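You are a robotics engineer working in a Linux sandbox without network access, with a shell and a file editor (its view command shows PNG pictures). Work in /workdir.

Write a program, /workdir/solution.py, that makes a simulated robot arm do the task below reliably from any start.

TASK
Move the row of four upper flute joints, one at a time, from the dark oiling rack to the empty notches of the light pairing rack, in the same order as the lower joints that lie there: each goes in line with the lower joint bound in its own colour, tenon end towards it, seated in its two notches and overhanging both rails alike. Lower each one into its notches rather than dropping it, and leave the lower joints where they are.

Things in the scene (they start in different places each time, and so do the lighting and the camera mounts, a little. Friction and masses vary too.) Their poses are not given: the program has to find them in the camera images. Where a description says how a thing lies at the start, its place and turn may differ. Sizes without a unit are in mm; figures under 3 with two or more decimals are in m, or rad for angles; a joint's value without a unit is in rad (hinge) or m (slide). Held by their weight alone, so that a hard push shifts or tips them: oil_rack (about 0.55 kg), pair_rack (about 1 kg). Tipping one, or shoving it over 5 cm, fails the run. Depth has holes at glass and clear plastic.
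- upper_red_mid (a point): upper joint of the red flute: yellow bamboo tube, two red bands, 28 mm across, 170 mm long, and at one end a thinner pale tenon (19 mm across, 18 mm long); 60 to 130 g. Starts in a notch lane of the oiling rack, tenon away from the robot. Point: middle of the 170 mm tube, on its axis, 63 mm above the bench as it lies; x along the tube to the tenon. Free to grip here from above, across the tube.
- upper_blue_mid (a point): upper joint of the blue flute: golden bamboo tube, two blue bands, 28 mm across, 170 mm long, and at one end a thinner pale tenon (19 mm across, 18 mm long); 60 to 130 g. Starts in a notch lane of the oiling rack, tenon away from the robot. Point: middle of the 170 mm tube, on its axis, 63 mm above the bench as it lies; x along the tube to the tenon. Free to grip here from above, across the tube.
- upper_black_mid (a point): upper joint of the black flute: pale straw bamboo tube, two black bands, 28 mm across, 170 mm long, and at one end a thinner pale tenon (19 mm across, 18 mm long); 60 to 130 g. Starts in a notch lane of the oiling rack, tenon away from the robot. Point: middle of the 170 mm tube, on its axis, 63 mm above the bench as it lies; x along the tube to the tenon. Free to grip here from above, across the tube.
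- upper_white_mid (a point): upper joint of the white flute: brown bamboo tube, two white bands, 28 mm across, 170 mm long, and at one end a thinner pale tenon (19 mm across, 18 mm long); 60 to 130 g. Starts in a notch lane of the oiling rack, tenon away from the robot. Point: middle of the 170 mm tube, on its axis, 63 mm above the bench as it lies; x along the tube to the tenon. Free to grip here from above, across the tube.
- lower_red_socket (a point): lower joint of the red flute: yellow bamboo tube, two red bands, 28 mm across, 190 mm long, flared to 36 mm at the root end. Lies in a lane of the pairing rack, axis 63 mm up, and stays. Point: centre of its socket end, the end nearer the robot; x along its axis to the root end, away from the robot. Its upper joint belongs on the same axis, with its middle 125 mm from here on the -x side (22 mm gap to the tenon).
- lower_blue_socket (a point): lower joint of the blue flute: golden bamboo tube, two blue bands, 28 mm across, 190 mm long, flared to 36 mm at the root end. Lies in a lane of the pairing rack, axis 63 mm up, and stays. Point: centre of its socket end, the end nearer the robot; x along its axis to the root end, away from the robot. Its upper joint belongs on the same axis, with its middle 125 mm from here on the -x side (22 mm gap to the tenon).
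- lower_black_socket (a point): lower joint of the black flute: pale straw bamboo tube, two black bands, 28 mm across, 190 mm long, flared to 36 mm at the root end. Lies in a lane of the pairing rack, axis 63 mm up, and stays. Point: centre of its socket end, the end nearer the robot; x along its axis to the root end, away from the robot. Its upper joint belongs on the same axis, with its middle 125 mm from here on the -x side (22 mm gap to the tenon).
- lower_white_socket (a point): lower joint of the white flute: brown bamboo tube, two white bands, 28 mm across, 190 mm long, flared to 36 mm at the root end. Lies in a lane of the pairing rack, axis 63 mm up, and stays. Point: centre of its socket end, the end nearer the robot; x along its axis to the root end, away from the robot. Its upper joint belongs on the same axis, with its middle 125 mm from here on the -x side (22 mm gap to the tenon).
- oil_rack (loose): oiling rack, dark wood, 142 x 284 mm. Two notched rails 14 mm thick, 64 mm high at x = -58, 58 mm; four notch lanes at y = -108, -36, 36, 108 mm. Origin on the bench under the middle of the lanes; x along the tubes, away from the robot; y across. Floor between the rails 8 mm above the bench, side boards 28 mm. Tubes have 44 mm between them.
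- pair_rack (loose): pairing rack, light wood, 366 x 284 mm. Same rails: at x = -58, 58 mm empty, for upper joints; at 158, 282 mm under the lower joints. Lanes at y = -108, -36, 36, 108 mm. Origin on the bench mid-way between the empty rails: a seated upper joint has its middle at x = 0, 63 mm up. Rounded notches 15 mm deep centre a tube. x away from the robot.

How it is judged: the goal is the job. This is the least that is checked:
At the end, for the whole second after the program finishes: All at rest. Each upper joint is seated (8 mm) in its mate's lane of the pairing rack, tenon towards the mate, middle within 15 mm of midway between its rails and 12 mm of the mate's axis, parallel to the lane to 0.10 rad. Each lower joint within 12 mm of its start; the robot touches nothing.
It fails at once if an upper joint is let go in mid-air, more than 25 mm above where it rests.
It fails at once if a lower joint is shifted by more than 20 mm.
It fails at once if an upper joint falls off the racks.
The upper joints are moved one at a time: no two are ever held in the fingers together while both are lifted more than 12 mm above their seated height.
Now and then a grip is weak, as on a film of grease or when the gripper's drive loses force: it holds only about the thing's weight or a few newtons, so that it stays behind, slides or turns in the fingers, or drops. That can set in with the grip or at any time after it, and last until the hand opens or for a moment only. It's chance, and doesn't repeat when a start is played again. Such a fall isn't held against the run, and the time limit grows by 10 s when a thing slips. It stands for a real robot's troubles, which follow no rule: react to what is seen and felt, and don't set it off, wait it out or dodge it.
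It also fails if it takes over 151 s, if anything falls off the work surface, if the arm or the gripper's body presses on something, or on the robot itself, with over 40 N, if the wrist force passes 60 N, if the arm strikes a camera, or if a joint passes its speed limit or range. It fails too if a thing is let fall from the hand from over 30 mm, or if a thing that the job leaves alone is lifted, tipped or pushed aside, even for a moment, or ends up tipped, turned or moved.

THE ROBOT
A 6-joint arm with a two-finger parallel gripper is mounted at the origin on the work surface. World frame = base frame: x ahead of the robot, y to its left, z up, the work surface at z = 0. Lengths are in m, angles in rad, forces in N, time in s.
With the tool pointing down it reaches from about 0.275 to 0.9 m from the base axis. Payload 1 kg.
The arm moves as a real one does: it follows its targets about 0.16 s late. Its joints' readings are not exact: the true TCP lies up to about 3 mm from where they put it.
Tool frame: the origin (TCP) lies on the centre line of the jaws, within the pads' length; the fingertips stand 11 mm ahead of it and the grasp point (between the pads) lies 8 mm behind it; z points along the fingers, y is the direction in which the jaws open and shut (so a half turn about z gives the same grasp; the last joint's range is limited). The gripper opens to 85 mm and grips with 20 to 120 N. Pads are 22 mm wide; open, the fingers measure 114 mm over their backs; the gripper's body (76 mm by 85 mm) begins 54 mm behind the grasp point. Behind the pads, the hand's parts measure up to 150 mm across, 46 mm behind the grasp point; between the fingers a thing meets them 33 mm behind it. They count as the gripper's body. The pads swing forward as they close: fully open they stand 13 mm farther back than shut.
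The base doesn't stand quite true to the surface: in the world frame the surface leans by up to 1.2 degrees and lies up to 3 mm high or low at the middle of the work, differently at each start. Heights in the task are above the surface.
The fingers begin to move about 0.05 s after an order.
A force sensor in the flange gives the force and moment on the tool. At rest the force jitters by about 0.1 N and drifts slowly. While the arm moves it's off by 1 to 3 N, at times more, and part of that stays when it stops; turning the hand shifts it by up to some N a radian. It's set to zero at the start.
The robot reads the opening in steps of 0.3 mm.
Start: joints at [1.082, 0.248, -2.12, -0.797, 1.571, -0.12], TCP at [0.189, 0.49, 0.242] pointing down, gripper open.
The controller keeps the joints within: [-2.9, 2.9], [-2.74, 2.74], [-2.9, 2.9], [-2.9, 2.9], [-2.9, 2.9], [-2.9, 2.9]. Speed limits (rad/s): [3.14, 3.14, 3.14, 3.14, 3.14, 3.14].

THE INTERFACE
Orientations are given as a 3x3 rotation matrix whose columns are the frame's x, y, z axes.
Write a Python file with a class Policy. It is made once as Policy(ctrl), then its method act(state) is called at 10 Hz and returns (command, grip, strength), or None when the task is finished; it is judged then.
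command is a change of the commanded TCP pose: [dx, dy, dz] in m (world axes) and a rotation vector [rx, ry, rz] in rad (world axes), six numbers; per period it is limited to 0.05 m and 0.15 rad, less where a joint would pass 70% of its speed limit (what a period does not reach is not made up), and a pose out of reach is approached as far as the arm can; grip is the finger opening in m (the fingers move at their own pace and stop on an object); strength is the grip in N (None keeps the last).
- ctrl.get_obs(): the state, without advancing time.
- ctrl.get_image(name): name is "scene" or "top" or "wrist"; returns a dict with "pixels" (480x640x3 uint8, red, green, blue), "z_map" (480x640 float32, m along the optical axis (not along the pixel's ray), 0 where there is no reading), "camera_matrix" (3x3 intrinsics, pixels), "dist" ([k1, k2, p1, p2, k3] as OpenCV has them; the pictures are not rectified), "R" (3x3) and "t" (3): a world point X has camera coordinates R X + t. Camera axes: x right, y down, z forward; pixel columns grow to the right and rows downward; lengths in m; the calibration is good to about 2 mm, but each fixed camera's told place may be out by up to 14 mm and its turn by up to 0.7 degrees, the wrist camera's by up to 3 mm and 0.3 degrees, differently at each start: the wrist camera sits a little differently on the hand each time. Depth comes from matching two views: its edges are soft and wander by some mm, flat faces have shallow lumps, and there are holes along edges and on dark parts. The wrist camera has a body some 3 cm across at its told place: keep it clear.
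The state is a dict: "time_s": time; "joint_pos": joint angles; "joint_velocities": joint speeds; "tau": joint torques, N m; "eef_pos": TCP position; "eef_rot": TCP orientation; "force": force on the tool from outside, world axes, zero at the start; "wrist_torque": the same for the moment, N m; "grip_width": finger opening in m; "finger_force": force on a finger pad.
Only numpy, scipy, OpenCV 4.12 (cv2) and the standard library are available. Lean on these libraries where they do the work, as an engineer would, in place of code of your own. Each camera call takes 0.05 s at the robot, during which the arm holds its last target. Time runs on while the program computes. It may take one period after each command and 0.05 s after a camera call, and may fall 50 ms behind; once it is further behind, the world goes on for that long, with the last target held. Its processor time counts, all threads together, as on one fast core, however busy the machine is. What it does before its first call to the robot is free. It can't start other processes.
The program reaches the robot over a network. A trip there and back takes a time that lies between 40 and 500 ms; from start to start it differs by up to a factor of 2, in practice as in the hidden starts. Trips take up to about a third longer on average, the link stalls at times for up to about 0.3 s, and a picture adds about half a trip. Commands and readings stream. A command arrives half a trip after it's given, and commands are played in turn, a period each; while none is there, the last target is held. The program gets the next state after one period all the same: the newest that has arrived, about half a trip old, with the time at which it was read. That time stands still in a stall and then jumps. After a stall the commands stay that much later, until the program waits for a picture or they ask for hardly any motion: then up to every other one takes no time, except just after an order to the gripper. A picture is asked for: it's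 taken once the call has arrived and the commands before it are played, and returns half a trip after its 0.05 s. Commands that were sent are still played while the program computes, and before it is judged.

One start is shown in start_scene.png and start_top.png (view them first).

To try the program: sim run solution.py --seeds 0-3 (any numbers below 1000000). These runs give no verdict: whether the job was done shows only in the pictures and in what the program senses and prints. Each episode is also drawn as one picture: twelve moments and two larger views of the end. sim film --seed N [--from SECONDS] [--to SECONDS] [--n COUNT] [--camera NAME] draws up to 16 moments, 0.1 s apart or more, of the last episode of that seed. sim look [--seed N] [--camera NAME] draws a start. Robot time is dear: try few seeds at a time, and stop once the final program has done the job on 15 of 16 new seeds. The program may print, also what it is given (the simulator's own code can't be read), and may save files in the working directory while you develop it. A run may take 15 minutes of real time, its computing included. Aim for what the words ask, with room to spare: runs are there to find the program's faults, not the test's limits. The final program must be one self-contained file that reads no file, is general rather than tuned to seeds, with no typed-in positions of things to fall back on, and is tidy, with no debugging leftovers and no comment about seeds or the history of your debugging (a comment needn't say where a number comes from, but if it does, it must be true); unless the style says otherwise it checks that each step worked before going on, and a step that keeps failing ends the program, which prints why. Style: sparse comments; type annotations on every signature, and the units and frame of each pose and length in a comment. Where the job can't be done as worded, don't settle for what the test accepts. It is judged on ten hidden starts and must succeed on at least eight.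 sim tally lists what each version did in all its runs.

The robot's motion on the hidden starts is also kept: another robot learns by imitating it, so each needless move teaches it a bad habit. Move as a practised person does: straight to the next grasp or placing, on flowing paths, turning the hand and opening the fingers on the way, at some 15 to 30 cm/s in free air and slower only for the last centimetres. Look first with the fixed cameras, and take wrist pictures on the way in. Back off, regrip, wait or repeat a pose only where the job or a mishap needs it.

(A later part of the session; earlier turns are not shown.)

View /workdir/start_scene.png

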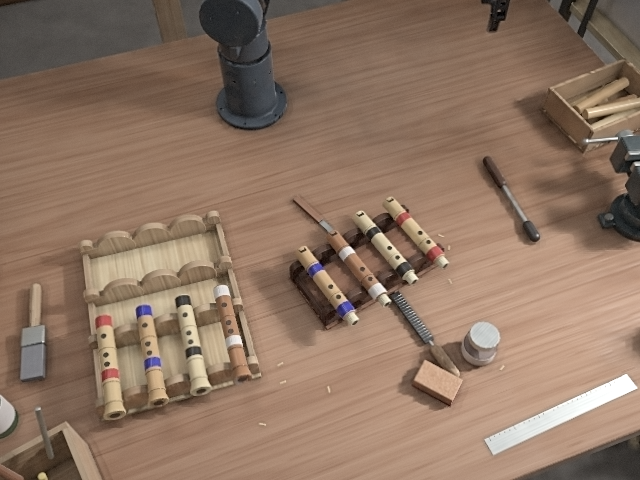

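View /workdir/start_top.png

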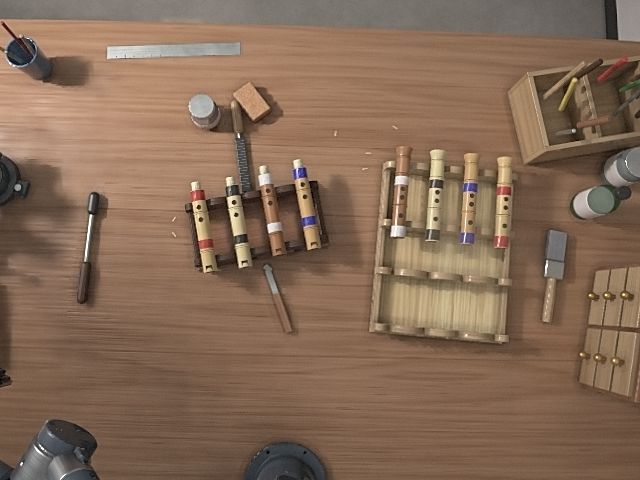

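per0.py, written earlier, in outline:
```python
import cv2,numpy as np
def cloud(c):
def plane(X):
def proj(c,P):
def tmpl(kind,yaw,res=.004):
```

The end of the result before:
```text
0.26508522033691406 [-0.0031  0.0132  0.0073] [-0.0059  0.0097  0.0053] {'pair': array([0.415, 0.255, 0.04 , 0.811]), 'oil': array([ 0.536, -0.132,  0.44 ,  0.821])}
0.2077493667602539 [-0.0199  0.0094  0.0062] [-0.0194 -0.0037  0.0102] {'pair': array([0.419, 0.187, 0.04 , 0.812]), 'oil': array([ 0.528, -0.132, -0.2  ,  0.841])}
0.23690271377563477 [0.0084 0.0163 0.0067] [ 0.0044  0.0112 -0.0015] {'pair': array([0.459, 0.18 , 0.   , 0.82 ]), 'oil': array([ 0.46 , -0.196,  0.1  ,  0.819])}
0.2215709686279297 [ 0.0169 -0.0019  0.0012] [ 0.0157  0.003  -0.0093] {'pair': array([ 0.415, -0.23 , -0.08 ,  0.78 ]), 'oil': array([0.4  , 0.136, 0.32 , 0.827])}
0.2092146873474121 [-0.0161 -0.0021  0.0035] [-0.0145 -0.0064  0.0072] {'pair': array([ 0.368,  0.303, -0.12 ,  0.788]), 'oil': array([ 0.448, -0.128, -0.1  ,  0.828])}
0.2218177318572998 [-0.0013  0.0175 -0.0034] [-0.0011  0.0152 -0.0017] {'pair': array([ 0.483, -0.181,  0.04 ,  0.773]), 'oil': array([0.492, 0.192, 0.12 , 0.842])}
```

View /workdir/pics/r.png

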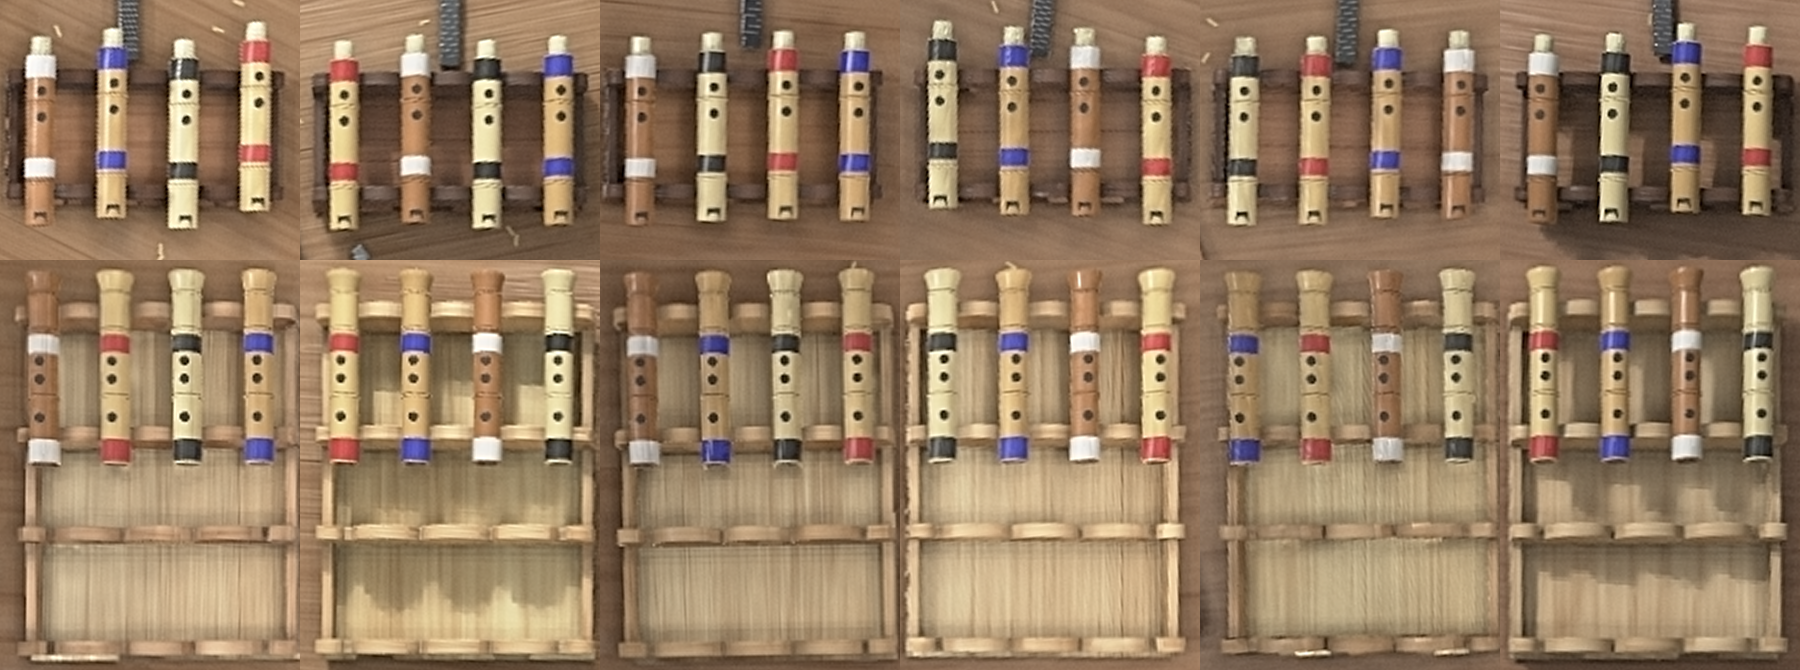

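```bash
cd /workdir; { sed '/^if __name__/,$d' per0.py; cat <<'E'
import pickle
from scipy.spatial.transform import Rotation as Ro
def down(yaw): return np.array([[np.cos(yaw),np.sin(yaw),0],[np.sin(yaw),-np.cos(yaw),0],[0,0,-1.]])
class Policy:
    def __init__(s,ctrl): s.c=ctrl;s.g=s.run();s.log=[];s.pics=[];s.grip=.085
    def act(s,st):
        s.st=st
        cmd=next(s.g,None)
        if cmd is None:
            pickle.dump((s.log,s.pics),open(f'/workdir/data/m{s.id}.pkl','wb'));return None
        s.log.append((st,s.p.copy(),s.R.copy(),s.grip));return cmd,s.grip,40
    def move(s,p,R,v=.22):
        p0=s.p.copy();R0=s.R.copy();rv=Ro.from_matrix(R@R0.T).as_rotvec();n=int(max(6,np.linalg.norm(p-p0)/v*15))
        for i in range(1,n+1):
            u=i/n;u=u*u*(3-2*u);q=p0+(p-p0)*u;Q=Ro.from_rotvec(rv*u).as_matrix()@R0
            c=np.r_[q-s.p,Ro.from_matrix(Q@s.R.T).as_rotvec()];s.p=q;s.R=Q;yield c
    def wait(s,n):
        for _ in range(n):yield np.zeros(6)
    def pic(s,n='wrist'): s.pics.append((n,s.c.get_image(n),s.c.get_obs(),s.p.copy()))
    def run(s):
        s.p=s.st['eef_pos'].copy();s.R=s.st['eef_rot'].copy()
        s.pic('top');c=s.pics[0][1];s.id=int(abs(c['t'][0])*1e7)%100000;o,k,H=racks(c)
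        s.grip=.056
        for kind,b in(('oil',.036),('pair',-.036)):
            x,y,yaw,_=o[kind];x-=b*np.sin(yaw);y+=b*np.cos(yaw)
            yield from s.move(np.array([x,y,.19]),down(yaw));s.pic();yield from s.wait(6);s.pic()
            yield from s.move(np.array([x,y,.125]),down(yaw));s.pic();yield from s.wait(6);s.pic()
            s.pic('top');s.pic('scene')
            for i in range(8): yield from s.move(s.p+[0,0,0],s.R) if False else iter([np.array([0,0,-.001,0,0,0])]);s.p=s.p+[0,0,-.001]
            yield from s.wait(5)
        s.grip=0
        yield from s.wait(12)
E
} > probe2.py; sim run probe2.py --seeds 0-1; ls data pics
cat > v2.py <<'E'
from per0 import *
import pickle
from scipy.spatial.transform import Rotation as Ro
np.set_printoptions(precision=1,suppress=True,linewidth=200)
log,pics=pickle.load(open('data/m87201.pkl','rb'))
for st,p,R,g in log: print(f"{st['time_s']:.2f}",p*1e3,(st['eef_pos']-p)*1e3,Ro.from_matrix(st['eef_rot']@R.T).as_rotvec()*1e3,st['force'],st['wrist_torque']*100,round(st['grip_width']*1e3,1),round(st['finger_force'],1))
im=[p[1]['pixels'][...,::-1] for p in pics[1:]]
cv2.imwrite('pics/w.png',np.vstack([np.hstack([im[i] for i in r]) for r in((0,3,4),(6,9,5))]))
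for n,c,o,p in pics: print(n,o['time_s'],(-c['R'].T@c['t']-p)*1e3,plane(cloud(c))*1e3)
E
python3 v2.py
```

View /workdir/pics/w.png

```text
seed 0: ran (18.33 s, 0.26 s of it while the program computed)
  peaks (forces smoothed over 0.04 s; joint_speed as a share of its limit): {'wrist_N': 1.27, 'joint_speed': 0.22}
seed 1: ran (17.77 s, 0.26 s of it while the program computed)
  peaks (forces smoothed over 0.04 s; joint_speed as a share of its limit): {'wrist_N': 1.3, 'joint_speed': 0.2}
seed 0 drawn, picture: /workdir/pics/film_8_0.png
seed 1 drawn, picture: /workdir/pics/film_8_1.png
2 run
data:
m10194.pkl
m87201.pkl
s0.pkl
s1.pkl
s2.pkl
s3.pkl
s4.pkl
s5.pkl

pics:
d.png
film_8_0.png
film_8_1.png
r.png
tops.png
0.00 [189.1 487.7 241. ] [-0.5  0.8  0.1] [-0.   0.   1.1] [0. 0. 0.] [-0.  -0.1  0.1] 85.3 0.0
0.49 [190.4 485.3 240.8] [-1.8  3.3  0.4] [ 0.1 -0.1  4.1] [-0.1 -0.2 -0.1] [-2.6  0.3  0.6] 85.3 0.0
0.59 [192.7 481.3 240.5] [-4.   7.2  0.7] [0.2 0.  9.2] [-0.2 -0.  -0.4] [-0.8 -0.6  0.3] 77.7 0.0
0.69 [195.7 475.9 240. ] [-7.1 12.6  1.6] [ 0.8 -0.2 16.2] [-0.6  0.1 -0.4] [ 0.1  2.9 -0.3] 63.8 0.0
0.79 [199.5 469.2 239.4] [-9.1 19.2  3.7] [ 5.8 -3.  22.9] [-0.3  1.1  0.2] [ 4.5  0.2 -1.1] 56.0 0.0
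0.89 [204.1 461.1 238.7] [-11.9  23.5   3.6] [ 5.2 -2.6 28.9] [-0.5  0.3 -0.9] [0.6 1.2 0. ] 56.0 0.0
0.99 [209.3 451.8 237.9] [-14.3  27.7   3.7] [ 5.  -2.6 34.4] [ 0.1  0.8 -0.4] [ 2.8 -2.8  0.3] 56.0 0.0
1.09 [215.2 441.3 237. ] [-16.6  31.9   4.1] [ 5.3 -2.7 39.7] [-0.3  0.4 -0.1] [0.4 1.3 0.2] 56.0 0.0
1.19 [221.8 429.8 236. ] [-18.8  35.8   4.4] [ 5.3 -2.8 44.7] [ 0.   0.6 -0.2] [ 3.4  0.1 -1. ] 56.0 0.0
1.29 [228.9 417.2 234.9] [-20.9  39.6   4.8] [ 5.4 -2.9 49.6] [-0.8 -0.1 -0. ] [1.7 2.4 0.4] 56.0 0.0
1.39 [236.5 403.7 233.7] [-22.8  43.1   5.1] [ 5.4 -3.  54.1] [ 0.   1.1 -0.8] [ 3.   0.3 -0.1] 56.0 0.0
1.49 [244.6 389.3 232.5] [-24.7  46.5   5.3] [ 5.3 -3.1 58.5] [ 0.6  0.6 -0.1] [ 1.5 -1.2 -0.4] 56.0 0.0
1.59 [253.2 374.2 231.2] [-26.4  49.6   5.6] [ 5.4 -3.2 62.5] [0.1 1.  0.2] [ 2.3  0.  -1.6] 56.0 0.0
1.69 [262.2 358.3 229.8] [-27.9  52.4   5.9] [ 5.3 -3.3 66.1] [ 0.2 -0.1 -0.6] [-0.3 -1.3 -0.2] 56.0 0.0
1.79 [271.5 341.7 228.3] [-29.4  55.    6.1] [ 5.2 -3.4 69.5] [ 0.2  0.5 -0.6] [ 0.9 -1.9 -1.4] 56.0 0.0
1.89 [281.2 324.6 226.8] [-30.7  57.4   6.4] [ 5.3 -3.7 72.6] [1.7 0.4 0.1] [ 0.9 -3.7 -1.6] 56.0 0.0
1.99 [291.1 306.9 225.3] [-31.8  59.5   6.7] [ 5.5 -4.  75.3] [ 1.1  0.3 -0.3] [-1.8 -1.8  0.4] 56.0 0.0
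2.09 [301.3 288.9 223.7] [-32.8  61.4   7. ] [ 5.5 -4.3 77.8] [ 1.2  0.2 -0.5] [-0.6 -3.3 -0.9] 56.0 0.0
2.19 [311.8 270.4 222.1] [-33.7  63.    7.2] [ 5.4 -4.6 79.8] [ 1.  -0.2 -0.1] [-0.9 -3.1 -0. ] 56.0 0.0
2.29 [322.3 251.7 220.5] [-34.4  64.4   7.4] [ 5.3 -4.9 81.7] [1.8 0.2 0.1] [-1.7 -3.9 -1.1] 56.0 0.0
2.39 [333.  232.8 218.9] [-35.   65.5   7.5] [ 5.2 -5.2 83. ] [ 1.4 -0.8 -0.6] [-2.5 -5.2 -1.4] 56.0 0.0
2.49 [343.8 213.7 217.2] [-35.5  66.3   7.6] [ 5.  -5.5 84.1] [ 1.3 -0.6 -0.9] [-3.  -6.6 -1.5] 56.0 0.0
2.59 [354.6 194.5 215.5] [-35.7  66.9   7.7] [ 4.8 -5.9 84.9] [ 1.4 -0.5 -0.3] [-1.6 -5.  -1.2] 56.0 0.0
2.69 [365.5 175.4 213.9] [-35.9  67.3   7.8] [ 4.5 -6.2 85.4] [ 1.8 -0.8 -0.3] [-2.4 -5.9  0.2] 56.0 0.0
2.79 [376.2 156.3 212.2] [-36.   67.4   8. ] [ 4.3 -6.7 85.3] [ 2.9 -0.6 -0.6] [-2.9 -7.4 -1.3] 56.0 0.0
2.89 [386.9 137.3 210.6] [-35.6  67.3   9.3] [  4.9 -10.2  85.1] [ 2.7 -1.7  0.5] [-3.8 -7.1 -2.1] 56.0 0.0
2.99 [397.5 118.6 208.9] [-35.3  66.9   9.7] [  4.7 -11.4  84.6] [ 2.8 -1.8 -0.1] [-2.1 -6.9 -2.3] 56.0 0.0
3.09 [407.9 100.2 207.3] [-35.2  66.1   9.4] [  3.9 -11.1  83.6] [3.3 0.1 0.4] [ -3.6 -10.3  -2.7] 56.0 0.0
3.19 [418.1  82.1 205.8] [-36.6  64.7   7.9] [ 2.5 -7.2 82.4] [ 3.  -1.9 -0.1] [-7.1 -8.7 -2. ] 56.0 0.0
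3.29 [428.1  64.5 204.2] [-36.   63.6   7.7] [ 2.1 -7.  80.9] [ 3.6 -1.6 -0.4] [ -6.3 -10.8  -2.7] 56.0 0.0
3.39 [437.8  47.3 202.8] [-35.2  62.2   7.7] [ 1.7 -7.1 79. ] [ 2.8 -1.8  0.1] [-5.5 -9.1 -3. ] 56.0 0.0
3.49 [447.1  30.8 201.3] [-34.4  60.5   7.5] [ 1.2 -7.  76.7] [ 3.6 -1.1 -0.6] [ -7.  -11.1  -2.7] 56.0 0.0
3.59 [456.1  14.9 199.9] [-33.3  58.6   7.3] [ 0.8 -6.8 74.2] [ 4.  -1.4 -0.4] [ -6.5 -13.2  -3.9] 56.0 0.0
3.69 [464.7  -0.3 198.6] [-32.2  56.5   7.1] [ 0.5 -6.7 71.3] [ 3.9 -2.5 -0.2] [ -7.1 -13.3  -2.9] 56.0 0.0
3.79 [472.8 -14.7 197.4] [-30.8  54.    6.9] [ 0.1 -6.5 68.2] [ 4.3 -2.8  0. ] [-10.2 -13.5  -2.9] 56.0 0.0
3.89 [480.4 -28.2 196.2] [-29.3  51.3   6.7] [-0.3 -6.9 64.6] [ 4.8 -2.1 -0.6] [ -8.6 -14.4  -3.9] 56.0 0.0
3.99 [487.5 -40.7 195.1] [-27.3  48.4   6.8] [-0.5 -8.6 60.8] [ 4.2 -1.7  0.6] [ -8.1 -14.1  -3.7] 56.0 0.0
4.09 [494.  -52.3 194.1] [-24.8  45.2   6.9] [ -0.7 -11.2  56.8] [ 4.7 -2.5  0.1] [ -7.6 -14.1  -3.6] 56.0 0.0
4.19 [499.9 -62.7 193.2] [-22.4  41.8   6.2] [ 0.  -9.8 52.4] [ 5.2 -3.3 -0.1] [-11.  -15.5  -4.8] 56.0 0.0
4.29 [505.2 -72.  192.4] [-20.4  38.3   5.1] [ 0.8 -7.5 47.7] [ 4.8 -2.8 -0.1] [-11.8 -16.9  -5.4] 56.0 0.0
4.39 [509.7 -80.1 191.7] [-18.1  34.4   4.3] [ 1.2 -6.6 42.8] [ 4.7 -2.4 -0.4] [-10.4 -17.1  -5.3] 56.0 0.0
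4.49 [513.6 -86.9 191.1] [-15.7  30.3   3.8] [ 1.5 -6.  37.5] [ 5.5 -2.9 -0.3] [-13.6 -18.5  -3.7] 56.0 0.0
4.59 [516.6 -92.3 190.6] [-13.2  25.9   3.3] [ 1.7 -5.8 31.8] [ 5.3 -3.2 -0.5] [-13.8 -15.6  -3.9] 56.0 0.0
4.69 [518.8 -96.2 190.3] [-10.6  21.2   2.8] [ 1.8 -5.7 25.8] [ 5.2 -3.6  0.3] [-11.1 -18.6  -5.1] 56.0 0.0
4.79 [520.2 -98.6 190.1] [-7.9 16.3  2.4] [ 1.8 -5.6 19.4] [ 4.8 -3.3 -0.6] [-10.6 -16.4  -4.6] 56.0 0.0
4.89 [520.7 -99.4 190. ] [-5.  11.2  1.9] [ 1.9 -5.6 12.8] [ 5.5 -3.1 -0.2] [-10.9 -18.   -4.5] 56.0 0.0
4.99 [520.7 -99.4 190. ] [-2.4  6.6  1.5] [ 2.  -5.7  6.9] [ 5.8 -3.6 -0. ] [-12.8 -16.8  -5.6] 56.0 0.0
5.28 [520.7 -99.4 190. ] [0.4 1.6 1.2] [ 2.  -5.8  0.4] [ 5.2 -3.7  0.1] [-13.8 -16.6  -5. ] 56.0 0.0
5.38 [520.7 -99.4 190. ] [0.6 1.4 1.2] [ 2.  -6.   0.2] [ 5.3 -3.2 -0. ] [-11.7 -17.1  -6. ] 56.0 0.0
5.47 [520.7 -99.4 190. ] [0.6 1.4 1.2] [ 2.  -5.9  0.1] [ 5.2 -3.4 -0. ] [-12.  -17.4  -4.8] 56.0 0.0
5.58 [520.7 -99.4 190. ] [0.6 1.3 1.2] [ 2.  -6.   0.1] [ 5.4 -3.4 -0.3] [-12.  -18.9  -4.5] 56.0 0.0
5.67 [520.7 -99.4 190. ] [0.7 1.3 1.2] [ 1.9 -6.   0. ] [ 5.5 -3.4 -0. ] [-11.8 -16.7  -5.1] 56.0 0.0
5.78 [520.7 -99.4 185.2] [0.7 1.2 6. ] [ 2. -6.  0.] [ 5.4 -3.5  0.1] [-10.6 -17.8  -3.6] 56.0 0.0
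6.06 [520.7 -99.4 173.1] [ 0.7  1.2 18.1] [ 1.9 -6.  -0. ] [ 5.4 -3.4 -0.1] [-13.1 -15.8  -5.3] 56.0 0.0
6.16 [520.7 -99.4 157.5] [ 0.7  1.2 33.3] [ 2.1 -5.6  0.1] [ 5.3 -3.2  0.5] [-12.4 -18.   -5.5] 56.0 0.0
6.26 [520.7 -99.4 141.9] [ 1.4  1.  45.8] [ 2.1 -5.5  0. ] [ 5.  -3.6  0. ] [-11.1 -16.7  -5. ] 56.0 0.0
6.36 [520.7 -99.4 129.8] [ 2.6  0.7 49.9] [ 0.9 -9.4  0. ] [ 5.6 -4.   1. ] [-13.  -19.8  -5.1] 56.0 0.0
6.46 [520.7 -99.4 125. ] [ 1.9  0.8 40.3] [ 1.9 -6.1 -0.1] [ 5.2 -3.6 -0. ] [-12.2 -15.1  -3.8] 56.0 0.0
6.56 [520.7 -99.4 125. ] [ 1.7  0.9 25.1] [ 2.3 -4.8 -0.1] [ 4.4 -4.4 -0.5] [-12.7 -15.8  -5.3] 56.0 0.0
6.84 [520.7 -99.4 125. ] [1.1 1.1 2. ] [ 2.6 -4.4  0. ] [ 5.3 -3.4 -0.6] [-11.5 -15.7  -3.8] 56.0 0.0
6.94 [520.7 -99.4 125. ] [1.4 1.  1.9] [ 1.7 -6.7 -0. ] [ 5.3 -3.2  0.2] [-12.2 -16.7  -5.7] 56.0 0.0
7.04 [520.7 -99.4 125. ] [1.2 1.  1.9] [ 1.6 -7.  -0.1] [ 5.2 -3.3  0.1] [-11.8 -16.3  -4.2] 56.0 0.0
7.14 [520.7 -99.4 125. ] [1.  1.1 1.7] [ 1.7 -6.9 -0. ] [ 5.2 -3.1  0.3] [-11.4 -16.2  -5.1] 56.0 0.0
7.24 [520.7 -99.4 125. ] [0.9 1.2 1.5] [ 1.8 -6.6 -0. ] [ 5.7 -3.  -0.1] [ -9.9 -18.2  -5.1] 56.0 0.0
7.34 [520.7 -99.4 125. ] [0.8 1.2 1.4] [ 1.8 -6.3 -0.1] [ 5.6 -3.5 -0.1] [-12.4 -18.   -4. ] 56.0 0.0
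7.98 [520.7 -99.4 124. ] [0.6 1.2 2.2] [ 2.  -6.  -0.1] [ 6.1 -3.3 -0.3] [-11.5 -20.2  -5. ] 56.0 0.0
8.08 [520.7 -99.4 123. ] [0.7 1.2 3.1] [ 1.9 -6.2 -0. ] [ 6.2 -3.1 -0.1] [-11.2 -20.4  -5.8] 56.0 0.0
8.18 [520.7 -99.4 122. ] [0.7 1.2 3.6] [ 1.9 -6.2 -0. ] [ 5.7 -3.2  0. ] [-11.8 -18.7  -5.2] 56.0 0.0
8.28 [520.7 -99.4 121. ] [0.6 1.2 3.5] [ 2.  -5.8 -0. ] [ 5.3 -3.5  0.2] [-11.1 -17.3  -6. ] 56.0 0.0
8.38 [520.7 -99.4 120. ] [0.6 1.2 3.6] [ 2.  -5.9 -0. ] [ 5.1 -3.6  0.5] [-12.4 -16.2  -4.1] 56.0 0.0
8.47 [520.7 -99.4 119. ] [0.6 1.2 3.7] [ 2.  -5.9 -0.1] [ 5.6 -3.7  0.4] [-13.3 -18.4  -4.5] 56.0 0.0
8.58 [520.7 -99.4 118. ] [0.7 1.2 3.6] [ 2.  -5.9 -0. ] [ 5.5 -3.3 -0.1] [-12.1 -17.8  -5.5] 56.0 0.0
8.68 [520.7 -99.4 117. ] [0.7 1.2 3.6] [ 2.  -5.9 -0.1] [ 5.3 -3.6 -0.1] [-13.4 -16.7  -6. ] 56.0 0.0
8.78 [520.7 -99.4 117. ] [0.7 1.2 2.6] [ 2.  -6.  -0.1] [ 5.9 -3.4  0.1] [-11.4 -16.8  -6.3] 56.0 0.0
8.88 [520.7 -99.4 117. ] [0.6 1.2 1.6] [ 2.1 -5.8 -0.1] [ 5.4 -3.2 -0.2] [-10.7 -17.8  -3.8] 56.0 0.0
8.98 [520.7 -99.4 117. ] [0.6 1.2 1.3] [ 2.  -5.7 -0.1] [ 5.2 -3.7  0.4] [-14.2 -17.2  -3.5] 56.0 0.0
9.08 [520.7 -99.4 117. ] [0.7 1.2 1.3] [ 1.9 -6.1 -0. ] [ 5.  -3.8  0.1] [-14.2 -17.4  -3.9] 56.0 0.0
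9.18 [520.1 -97.7 117.4] [ 1.3 -0.6  0.9] [ 1.9 -6.2  2.1] [ 5.  -3.8  0.2] [-12.9 -17.   -4. ] 56.0 0.0
9.28 [518.4 -92.6 118.6] [ 2.9 -5.6 -0.3] [ 1.8 -6.1  8.5] [ 5.2 -3.8  0.3] [-12.6 -15.9  -5.1] 56.0 0.0
9.38 [515.8 -84.6 120.4] [  5.5 -13.6  -2.1] [ 1.9 -6.2 18.6] [ 5.4 -3.6  0.2] [-13.1 -19.5  -3.9] 56.0 0.0
9.45 [512.3 -73.9 122.9] [  8.5 -24.2  -4.9] [ 2.  -5.4 30.4] [ 5.3 -3.7  0.3] [-12.4 -17.2  -4.5] 56.0 0.0
9.58 [508.  -60.8 125.8] [ 10.2 -33.7  -8.8] [ 3.2 -1.2 37.9] [ 5.5 -4.1 -0.3] [-14.3 -16.1  -5.2] 56.0 0.0
9.68 [503.1 -45.7 129.3] [ 13.5 -41.7  -9.9] [ 2.6 -3.2 49.1] [ 6.3 -4.6 -0.3] [-17.8 -20.1  -5.7] 56.0 0.0
9.78 [497.6 -28.9 133.2] [ 16.4 -48.4 -10.8] [ 2.2 -4.7 59.5] [ 5.7 -4.4 -0.3] [-17.3 -17.8  -6.3] 56.0 0.0
9.88 [491.6 -10.6 137.4] [ 18.6 -54.4 -11.9] [ 2.1 -5.3 68. ] [ 5.4 -4.9 -0.3] [-17.4 -18.8  -5.2] 56.0 0.0
9.98 [485.3   8.7 141.8] [ 20.4 -59.6 -13.1] [ 2.2 -5.5 74.8] [ 5.3 -3.9 -0.9] [-18.6 -20.1  -6.4] 56.0 0.0
10.08 [478.7  28.8 146.4] [ 22.  -63.6 -13.9] [ 2.2 -6.  80.3] [ 6.2 -3.7 -0.1] [-16.1 -20.5  -4.2] 56.0 0.0
10.18 [472.   49.4 151.1] [ 23.4 -66.7 -14.2] [ 2.  -7.8 84.2] [ 5.8 -3.9 -0.2] [-17.8 -18.9  -5.1] 56.0 0.0
10.28 [465.2  70.2 155.9] [ 24.9 -68.7 -13.8] [  1.6 -11.8  86.8] [ 5.9 -5.  -0.2] [-17.5 -20.7  -6.4] 56.0 0.0
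10.38 [458.5  90.8 160.6] [ 26.1 -71.2 -14.1] [  1.9 -12.9  90.1] [ 6.4 -4.9 -0.6] [-14.7 -19.3  -6.8] 56.0 0.0
10.48 [451.9 110.9 165.2] [ 25.4 -69.1 -13.7] [  2.5 -12.7  88. ] [ 6.6 -5.2  0.2] [-17.5 -18.3  -5.9] 56.0 0.0
10.58 [445.6 130.2 169.6] [ 25.  -67.8 -13.4] [  2.7 -12.9  86.6] [ 6.4 -5.4  0.4] [-16.4 -20.7  -5.8] 56.0 0.0
10.68 [439.6 148.5 173.8] [ 24.2 -65.5 -12.8] [  2.9 -12.9  83.7] [ 7.4 -5.6  1.1] [-19.2 -22.8  -7.7] 56.0 0.0
10.78 [434.1 165.3 177.7] [ 23. -62. -12.] [  3.1 -12.9  79.7] [ 5.9 -6.3  0.1] [-18.8 -22.2  -6.6] 56.0 0.0
10.88 [429.2 180.4 181.2] [ 21.4 -57.5 -11. ] [  3.3 -12.8  74.1] [ 7.1 -6.   0.6] [-18.5 -23.8  -7.4] 56.0 0.0
10.98 [424.9 193.5 184.1] [ 18.3 -52.  -10.4] [  3.2 -10.4  67.2] [ 7.1 -6.4 -0.2] [-20.6 -20.8  -8.8] 56.0 0.0
11.08 [421.4 204.2 186.6] [ 14.7 -45.6  -9.9] [ 2.8 -7.3 59.1] [ 6.7 -6.7 -1.2] [-20.1 -19.3  -8.5] 56.0 0.0
11.18 [418.8 212.2 188.4] [ 12.3 -37.8  -7.9] [ 3.  -8.1 49.5] [ 6.5 -5.8 -1. ] [-20.6 -22.6  -7.9] 56.0 0.0
11.28 [417.1 217.3 189.6] [  9.3 -29.   -5.9] [ 3.  -7.7 38.5] [ 6.7 -6.3 -0.1] [-20.4 -22.9  -9.9] 56.0 0.0
11.38 [416.5 219.  190. ] [  5.9 -19.1  -3.7] [ 3.  -7.6 26.2] [ 6.6 -6.3  0. ] [-18.1 -21.8  -8. ] 56.0 0.0
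11.48 [416.5 219.  190. ] [  2.9 -10.   -1.6] [ 2.9 -7.5 14.9] [ 6.7 -6.5 -0.7] [-21.9 -20.5  -8.1] 56.0 0.0
11.77 [416.5 219.  190. ] [0.4 0.6 0.9] [ 0.2 -6.4  0.9] [ 7.1 -7.2 -0.2] [-24.7 -24.9  -9.2] 56.0 0.0
11.87 [416.5 219.  190. ] [0.5 0.9 1. ] [-0.1 -6.3 -0.1] [ 7.1 -7.2 -0.4] [-25.2 -24.4  -8.6] 56.0 0.0
11.97 [416.5 219.  190. ] [0.5 1.  1.1] [-0.3 -6.3 -0.4] [ 7.6 -6.9 -0.5] [-23.8 -25.9  -8.5] 56.0 0.0
12.07 [416.5 219.  190. ] [0.6 1.1 1.1] [-0.4 -6.1 -0.4] [ 7.8 -7.3 -0.5] [-24.6 -24.6 -10.3] 56.0 0.0
12.17 [416.5 219.  190. ] [0.6 1.1 1.2] [-0.4 -6.3 -0.3] [ 7.5 -7.1 -0.5] [-24.2 -24.5  -8.9] 56.0 0.0
12.27 [416.5 219.  185.2] [0.6 1.2 6. ] [-0.4 -6.3 -0.2] [ 7.3 -7.3 -0.5] [-24.5 -23.4  -8. ] 56.0 0.0
12.54 [416.5 219.  173.1] [ 0.6  1.2 18. ] [-0.5 -6.2 -0.1] [ 7.4 -7.  -0.5] [-23.4 -24.4  -7.2] 56.0 0.0
12.63 [416.5 219.  157.5] [ 0.7  1.2 33.7] [-0.5 -6.4 -0.1] [ 7.3 -6.8 -0.2] [-23.5 -24.8  -9.8] 56.0 0.0
12.74 [416.5 219.  141.9] [ 2.6  2.1 48. ] [  1.7 -12.1   0.1] [ 7.3 -6.6  1.6] [-20.8 -26.   -9. ] 56.0 0.0
12.84 [416.5 219.  129.8] [ 2.7  2.1 50.1] [  1.4 -11.4   0.1] [ 6.1 -6.7  0.6] [-24.1 -20.1  -8.1] 56.0 0.0
12.94 [416.5 219.  125. ] [ 2.6  2.  40.7] [ 0.8 -9.8  0.1] [ 7.  -7.1  0.2] [-24.4 -21.8  -8.9] 56.0 0.0
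13.04 [416.5 219.  125. ] [ 2.4  1.9 25.4] [-0.  -7.8 -0. ] [ 7.5 -7.2  0.2] [-24.6 -24.3  -8.8] 56.0 0.0
13.32 [416.5 219.  125. ] [1.7 1.7 3. ] [-0.4 -6.5  0. ] [ 6.6 -7.2  0. ] [-22.9 -20.3  -8.4] 56.0 0.0
13.43 [416.5 219.  125. ] [1.6 1.6 2.4] [ 0.1 -7.9  0. ] [ 6.3 -6.4  0.3] [-21.  -20.3  -7.6] 56.0 0.0
13.53 [416.5 219.  125. ] [1.3 1.5 2.1] [ 0.1 -7.9 -0. ] [ 6.4 -6.4  0.4] [-22.  -19.7  -6.7] 56.0 0.0
13.62 [416.5 219.  125. ] [1.1 1.4 1.8] [-0.2 -7.4  0. ] [ 6.8 -7.   0. ] [-23.9 -22.9  -8.2] 56.0 0.0
13.72 [416.5 219.  125. ] [0.9 1.4 1.6] [-0.3 -7.1  0. ] [ 6.7 -7.  -0. ] [-23.4 -23.8  -8.4] 56.0 0.0
13.82 [416.5 219.  125. ] [0.8 1.3 1.4] [-0.3 -6.7  0. ] [ 7.  -6.9  0.1] [-23.9 -22.2  -8.5] 56.0 0.0
14.47 [416.5 219.  124. ] [0.6 1.2 2.2] [-0.5 -6.2 -0. ] [ 6.8 -6.7  0.3] [-23.2 -22.9  -8.1] 56.0 0.0
14.57 [416.5 219.  123. ] [0.7 1.3 3.2] [-0.4 -6.6  0. ] [ 6.7 -6.8  0.4] [-23.2 -22.   -8.6] 56.0 0.0
14.67 [416.5 219.  122. ] [0.7 1.3 3.5] [-0.5 -6.4 -0. ] [ 7.1 -6.6  0.1] [-22.9 -24.   -6.7] 56.0 0.0
14.77 [416.5 219.  121. ] [0.6 1.3 3.5] [-0.5 -6.2  0. ] [ 7.2 -6.5  0.1] [-23.1 -23.1  -8.8] 56.0 0.0
14.87 [416.5 219.  120. ] [0.6 1.3 3.5] [-0.6 -6.1  0.1] [ 6.9 -6.9 -0.1] [-23.2 -23.6  -7.9] 56.0 0.0
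14.97 [416.5 219.  119. ] [0.6 1.3 3.6] [-0.6 -6.2  0. ] [ 6.9 -6.8  0.2] [-22.1 -22.8  -9.9] 56.0 0.0
15.07 [416.5 219.  118. ] [0.6 1.3 3.6] [-0.6 -6.2  0. ] [ 6.8 -6.8  0.3] [-23.  -23.3  -7.7] 56.0 0.0
15.17 [416.5 219.  117. ] [0.6 1.3 3.6] [-0.6 -6.2  0.1] [ 6.2 -6.9  0.3] [-24.4 -21.9  -7.1] 56.0 0.0
15.27 [416.5 219.  117. ] [0.7 1.2 2.6] [-0.5 -6.3 -0.1] [ 6.9 -7.   0.3] [-23.1 -22.5 -10.1] 56.0 0.0
15.37 [416.5 219.  117. ] [0.6 1.2 1.7] [-0.6 -6.1 -0. ] [ 6.9 -7.  -0.3] [-24.4 -22.4  -6.9] 56.0 0.0
15.47 [416.5 219.  117. ] [0.6 1.2 1.3] [-0.6 -6.1 -0. ] [ 6.8 -7.  -0.2] [-23.  -21.7  -7.8] 56.0 0.0
15.57 [416.5 219.  117. ] [0.7 1.2 1.3] [-0.5 -6.3 -0. ] [ 6.8 -7.1 -0.2] [-24.7 -21.2  -8.8] 56.0 0.0
15.67 [416.5 219.  117. ] [0.7 1.3 1.3] [-0.5 -6.4  0. ] [ 6.8 -7.1 -0.2] [-25.5 -21.8  -8.3] 56.0 0.0
15.77 [416.5 219.  117. ] [0.7 1.3 1.2] [-0.5 -6.4  0. ] [ 6.9 -7.2 -0. ] [-24.6 -22.3  -9.3] 56.0 0.0
15.87 [416.5 219.  117. ] [0.6 1.3 1.2] [-0.5 -6.4  0. ] [ 6.8 -6.9 -0.2] [-24.4 -21.1  -7.8] 49.0 0.0
15.97 [416.5 219.  117. ] [0.7 1.3 1.2] [-0.5 -6.4 -0. ] [ 6.9 -6.8 -0.3] [-23.4 -23.1  -8.1] 33.9 0.0
16.07 [416.5 219.  117. ] [0.6 1.3 1.2] [-0.5 -6.3 -0. ] [ 6.9 -7.  -0.4] [-24.7 -21.9  -7.5] 19.1 0.0
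16.17 [416.5 219.  117. ] [0.7 1.3 1.2] [-0.5 -6.3  0. ] [ 6.8 -6.9 -0.2] [-23.2 -20.9  -8. ] 4.0 0.0
16.27 [416.5 219.  117. ] [0.6 1.3 1.2] [-0.5 -6.3  0. ] [ 6.8 -7.1 -0. ] [-24.6 -21.9  -8.5] 0.0 0.0
16.37 [416.5 219.  117. ] [0.6 1.3 1.2] [-0.5 -6.3  0. ] [ 6.8 -6.9 -0. ] [-22.3 -22.1  -8.2] 0.0 0.0
16.40 [416.5 219.  117. ] [0.7 1.3 1.2] [-0.5 -6.4 -0.1] [ 6.6 -6.9 -0.2] [-22.2 -22.3  -7.9] 0.0 0.0
16.57 [416.5 219.  117. ] [0.7 1.3 1.2] [-0.5 -6.3  0. ] [ 6.9 -6.7 -0.1] [-24.8 -22.2  -6.8] 0.0 0.0
16.67 [416.5 219.  117. ] [0.6 1.3 1.2] [-0.5 -6.3  0. ] [ 6.8 -6.8 -0.1] [-23.  -21.7  -9.1] 0.0 0.0
16.77 [416.5 219.  117. ] [0.6 1.3 1.2] [-0.5 -6.3  0.1] [ 6.7 -6.9 -0.2] [-22.8 -22.1  -7.4] 0.0 0.0
top 0.1333 [ 197.5 -534.   965.2] [-3.1 13.2  7.3]
wrist 5.1667 [ 50.7  52.5 133.8] [-5.6 15.9  6.8]
wrist 5.9583 [ 52.3  49.9 133.7] [-5.6 15.8  6.8]
wrist 6.7417 [ 53.4  49.5 145. ] [-12.  -15.4  11.1]
wrist 7.525 [ 52.3  49.8 133.8] [-12.8 -17.3  11.5]
top 7.7 [-134.5   53.9 1081.2] [-3.6 13.2  7.4]
scene 7.8833 [ 643.7 -181.9 1039.3] [-8.2 19.7 26. ]
wrist 11.6667 [ 67.4  20.7 132.3] [28.3 17.9 -3.7]
wrist 12.4417 [ 67.1  25.8 133.7] [29.  14.7 -3.3]
wrist 13.225 [ 68.6  26.4 145.7] [-2.1 14.8 11.7]
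wrist 14.0083 [ 67.2  26.  133.8] [-4.  14.  12.8]
top 14.1917 [ -30.4 -264.5 1081.2] [-3.5 13.4  7.4]
scene 14.3667 [ 747.8 -500.3 1039.3] [-8.1 20.1 25.9]
```

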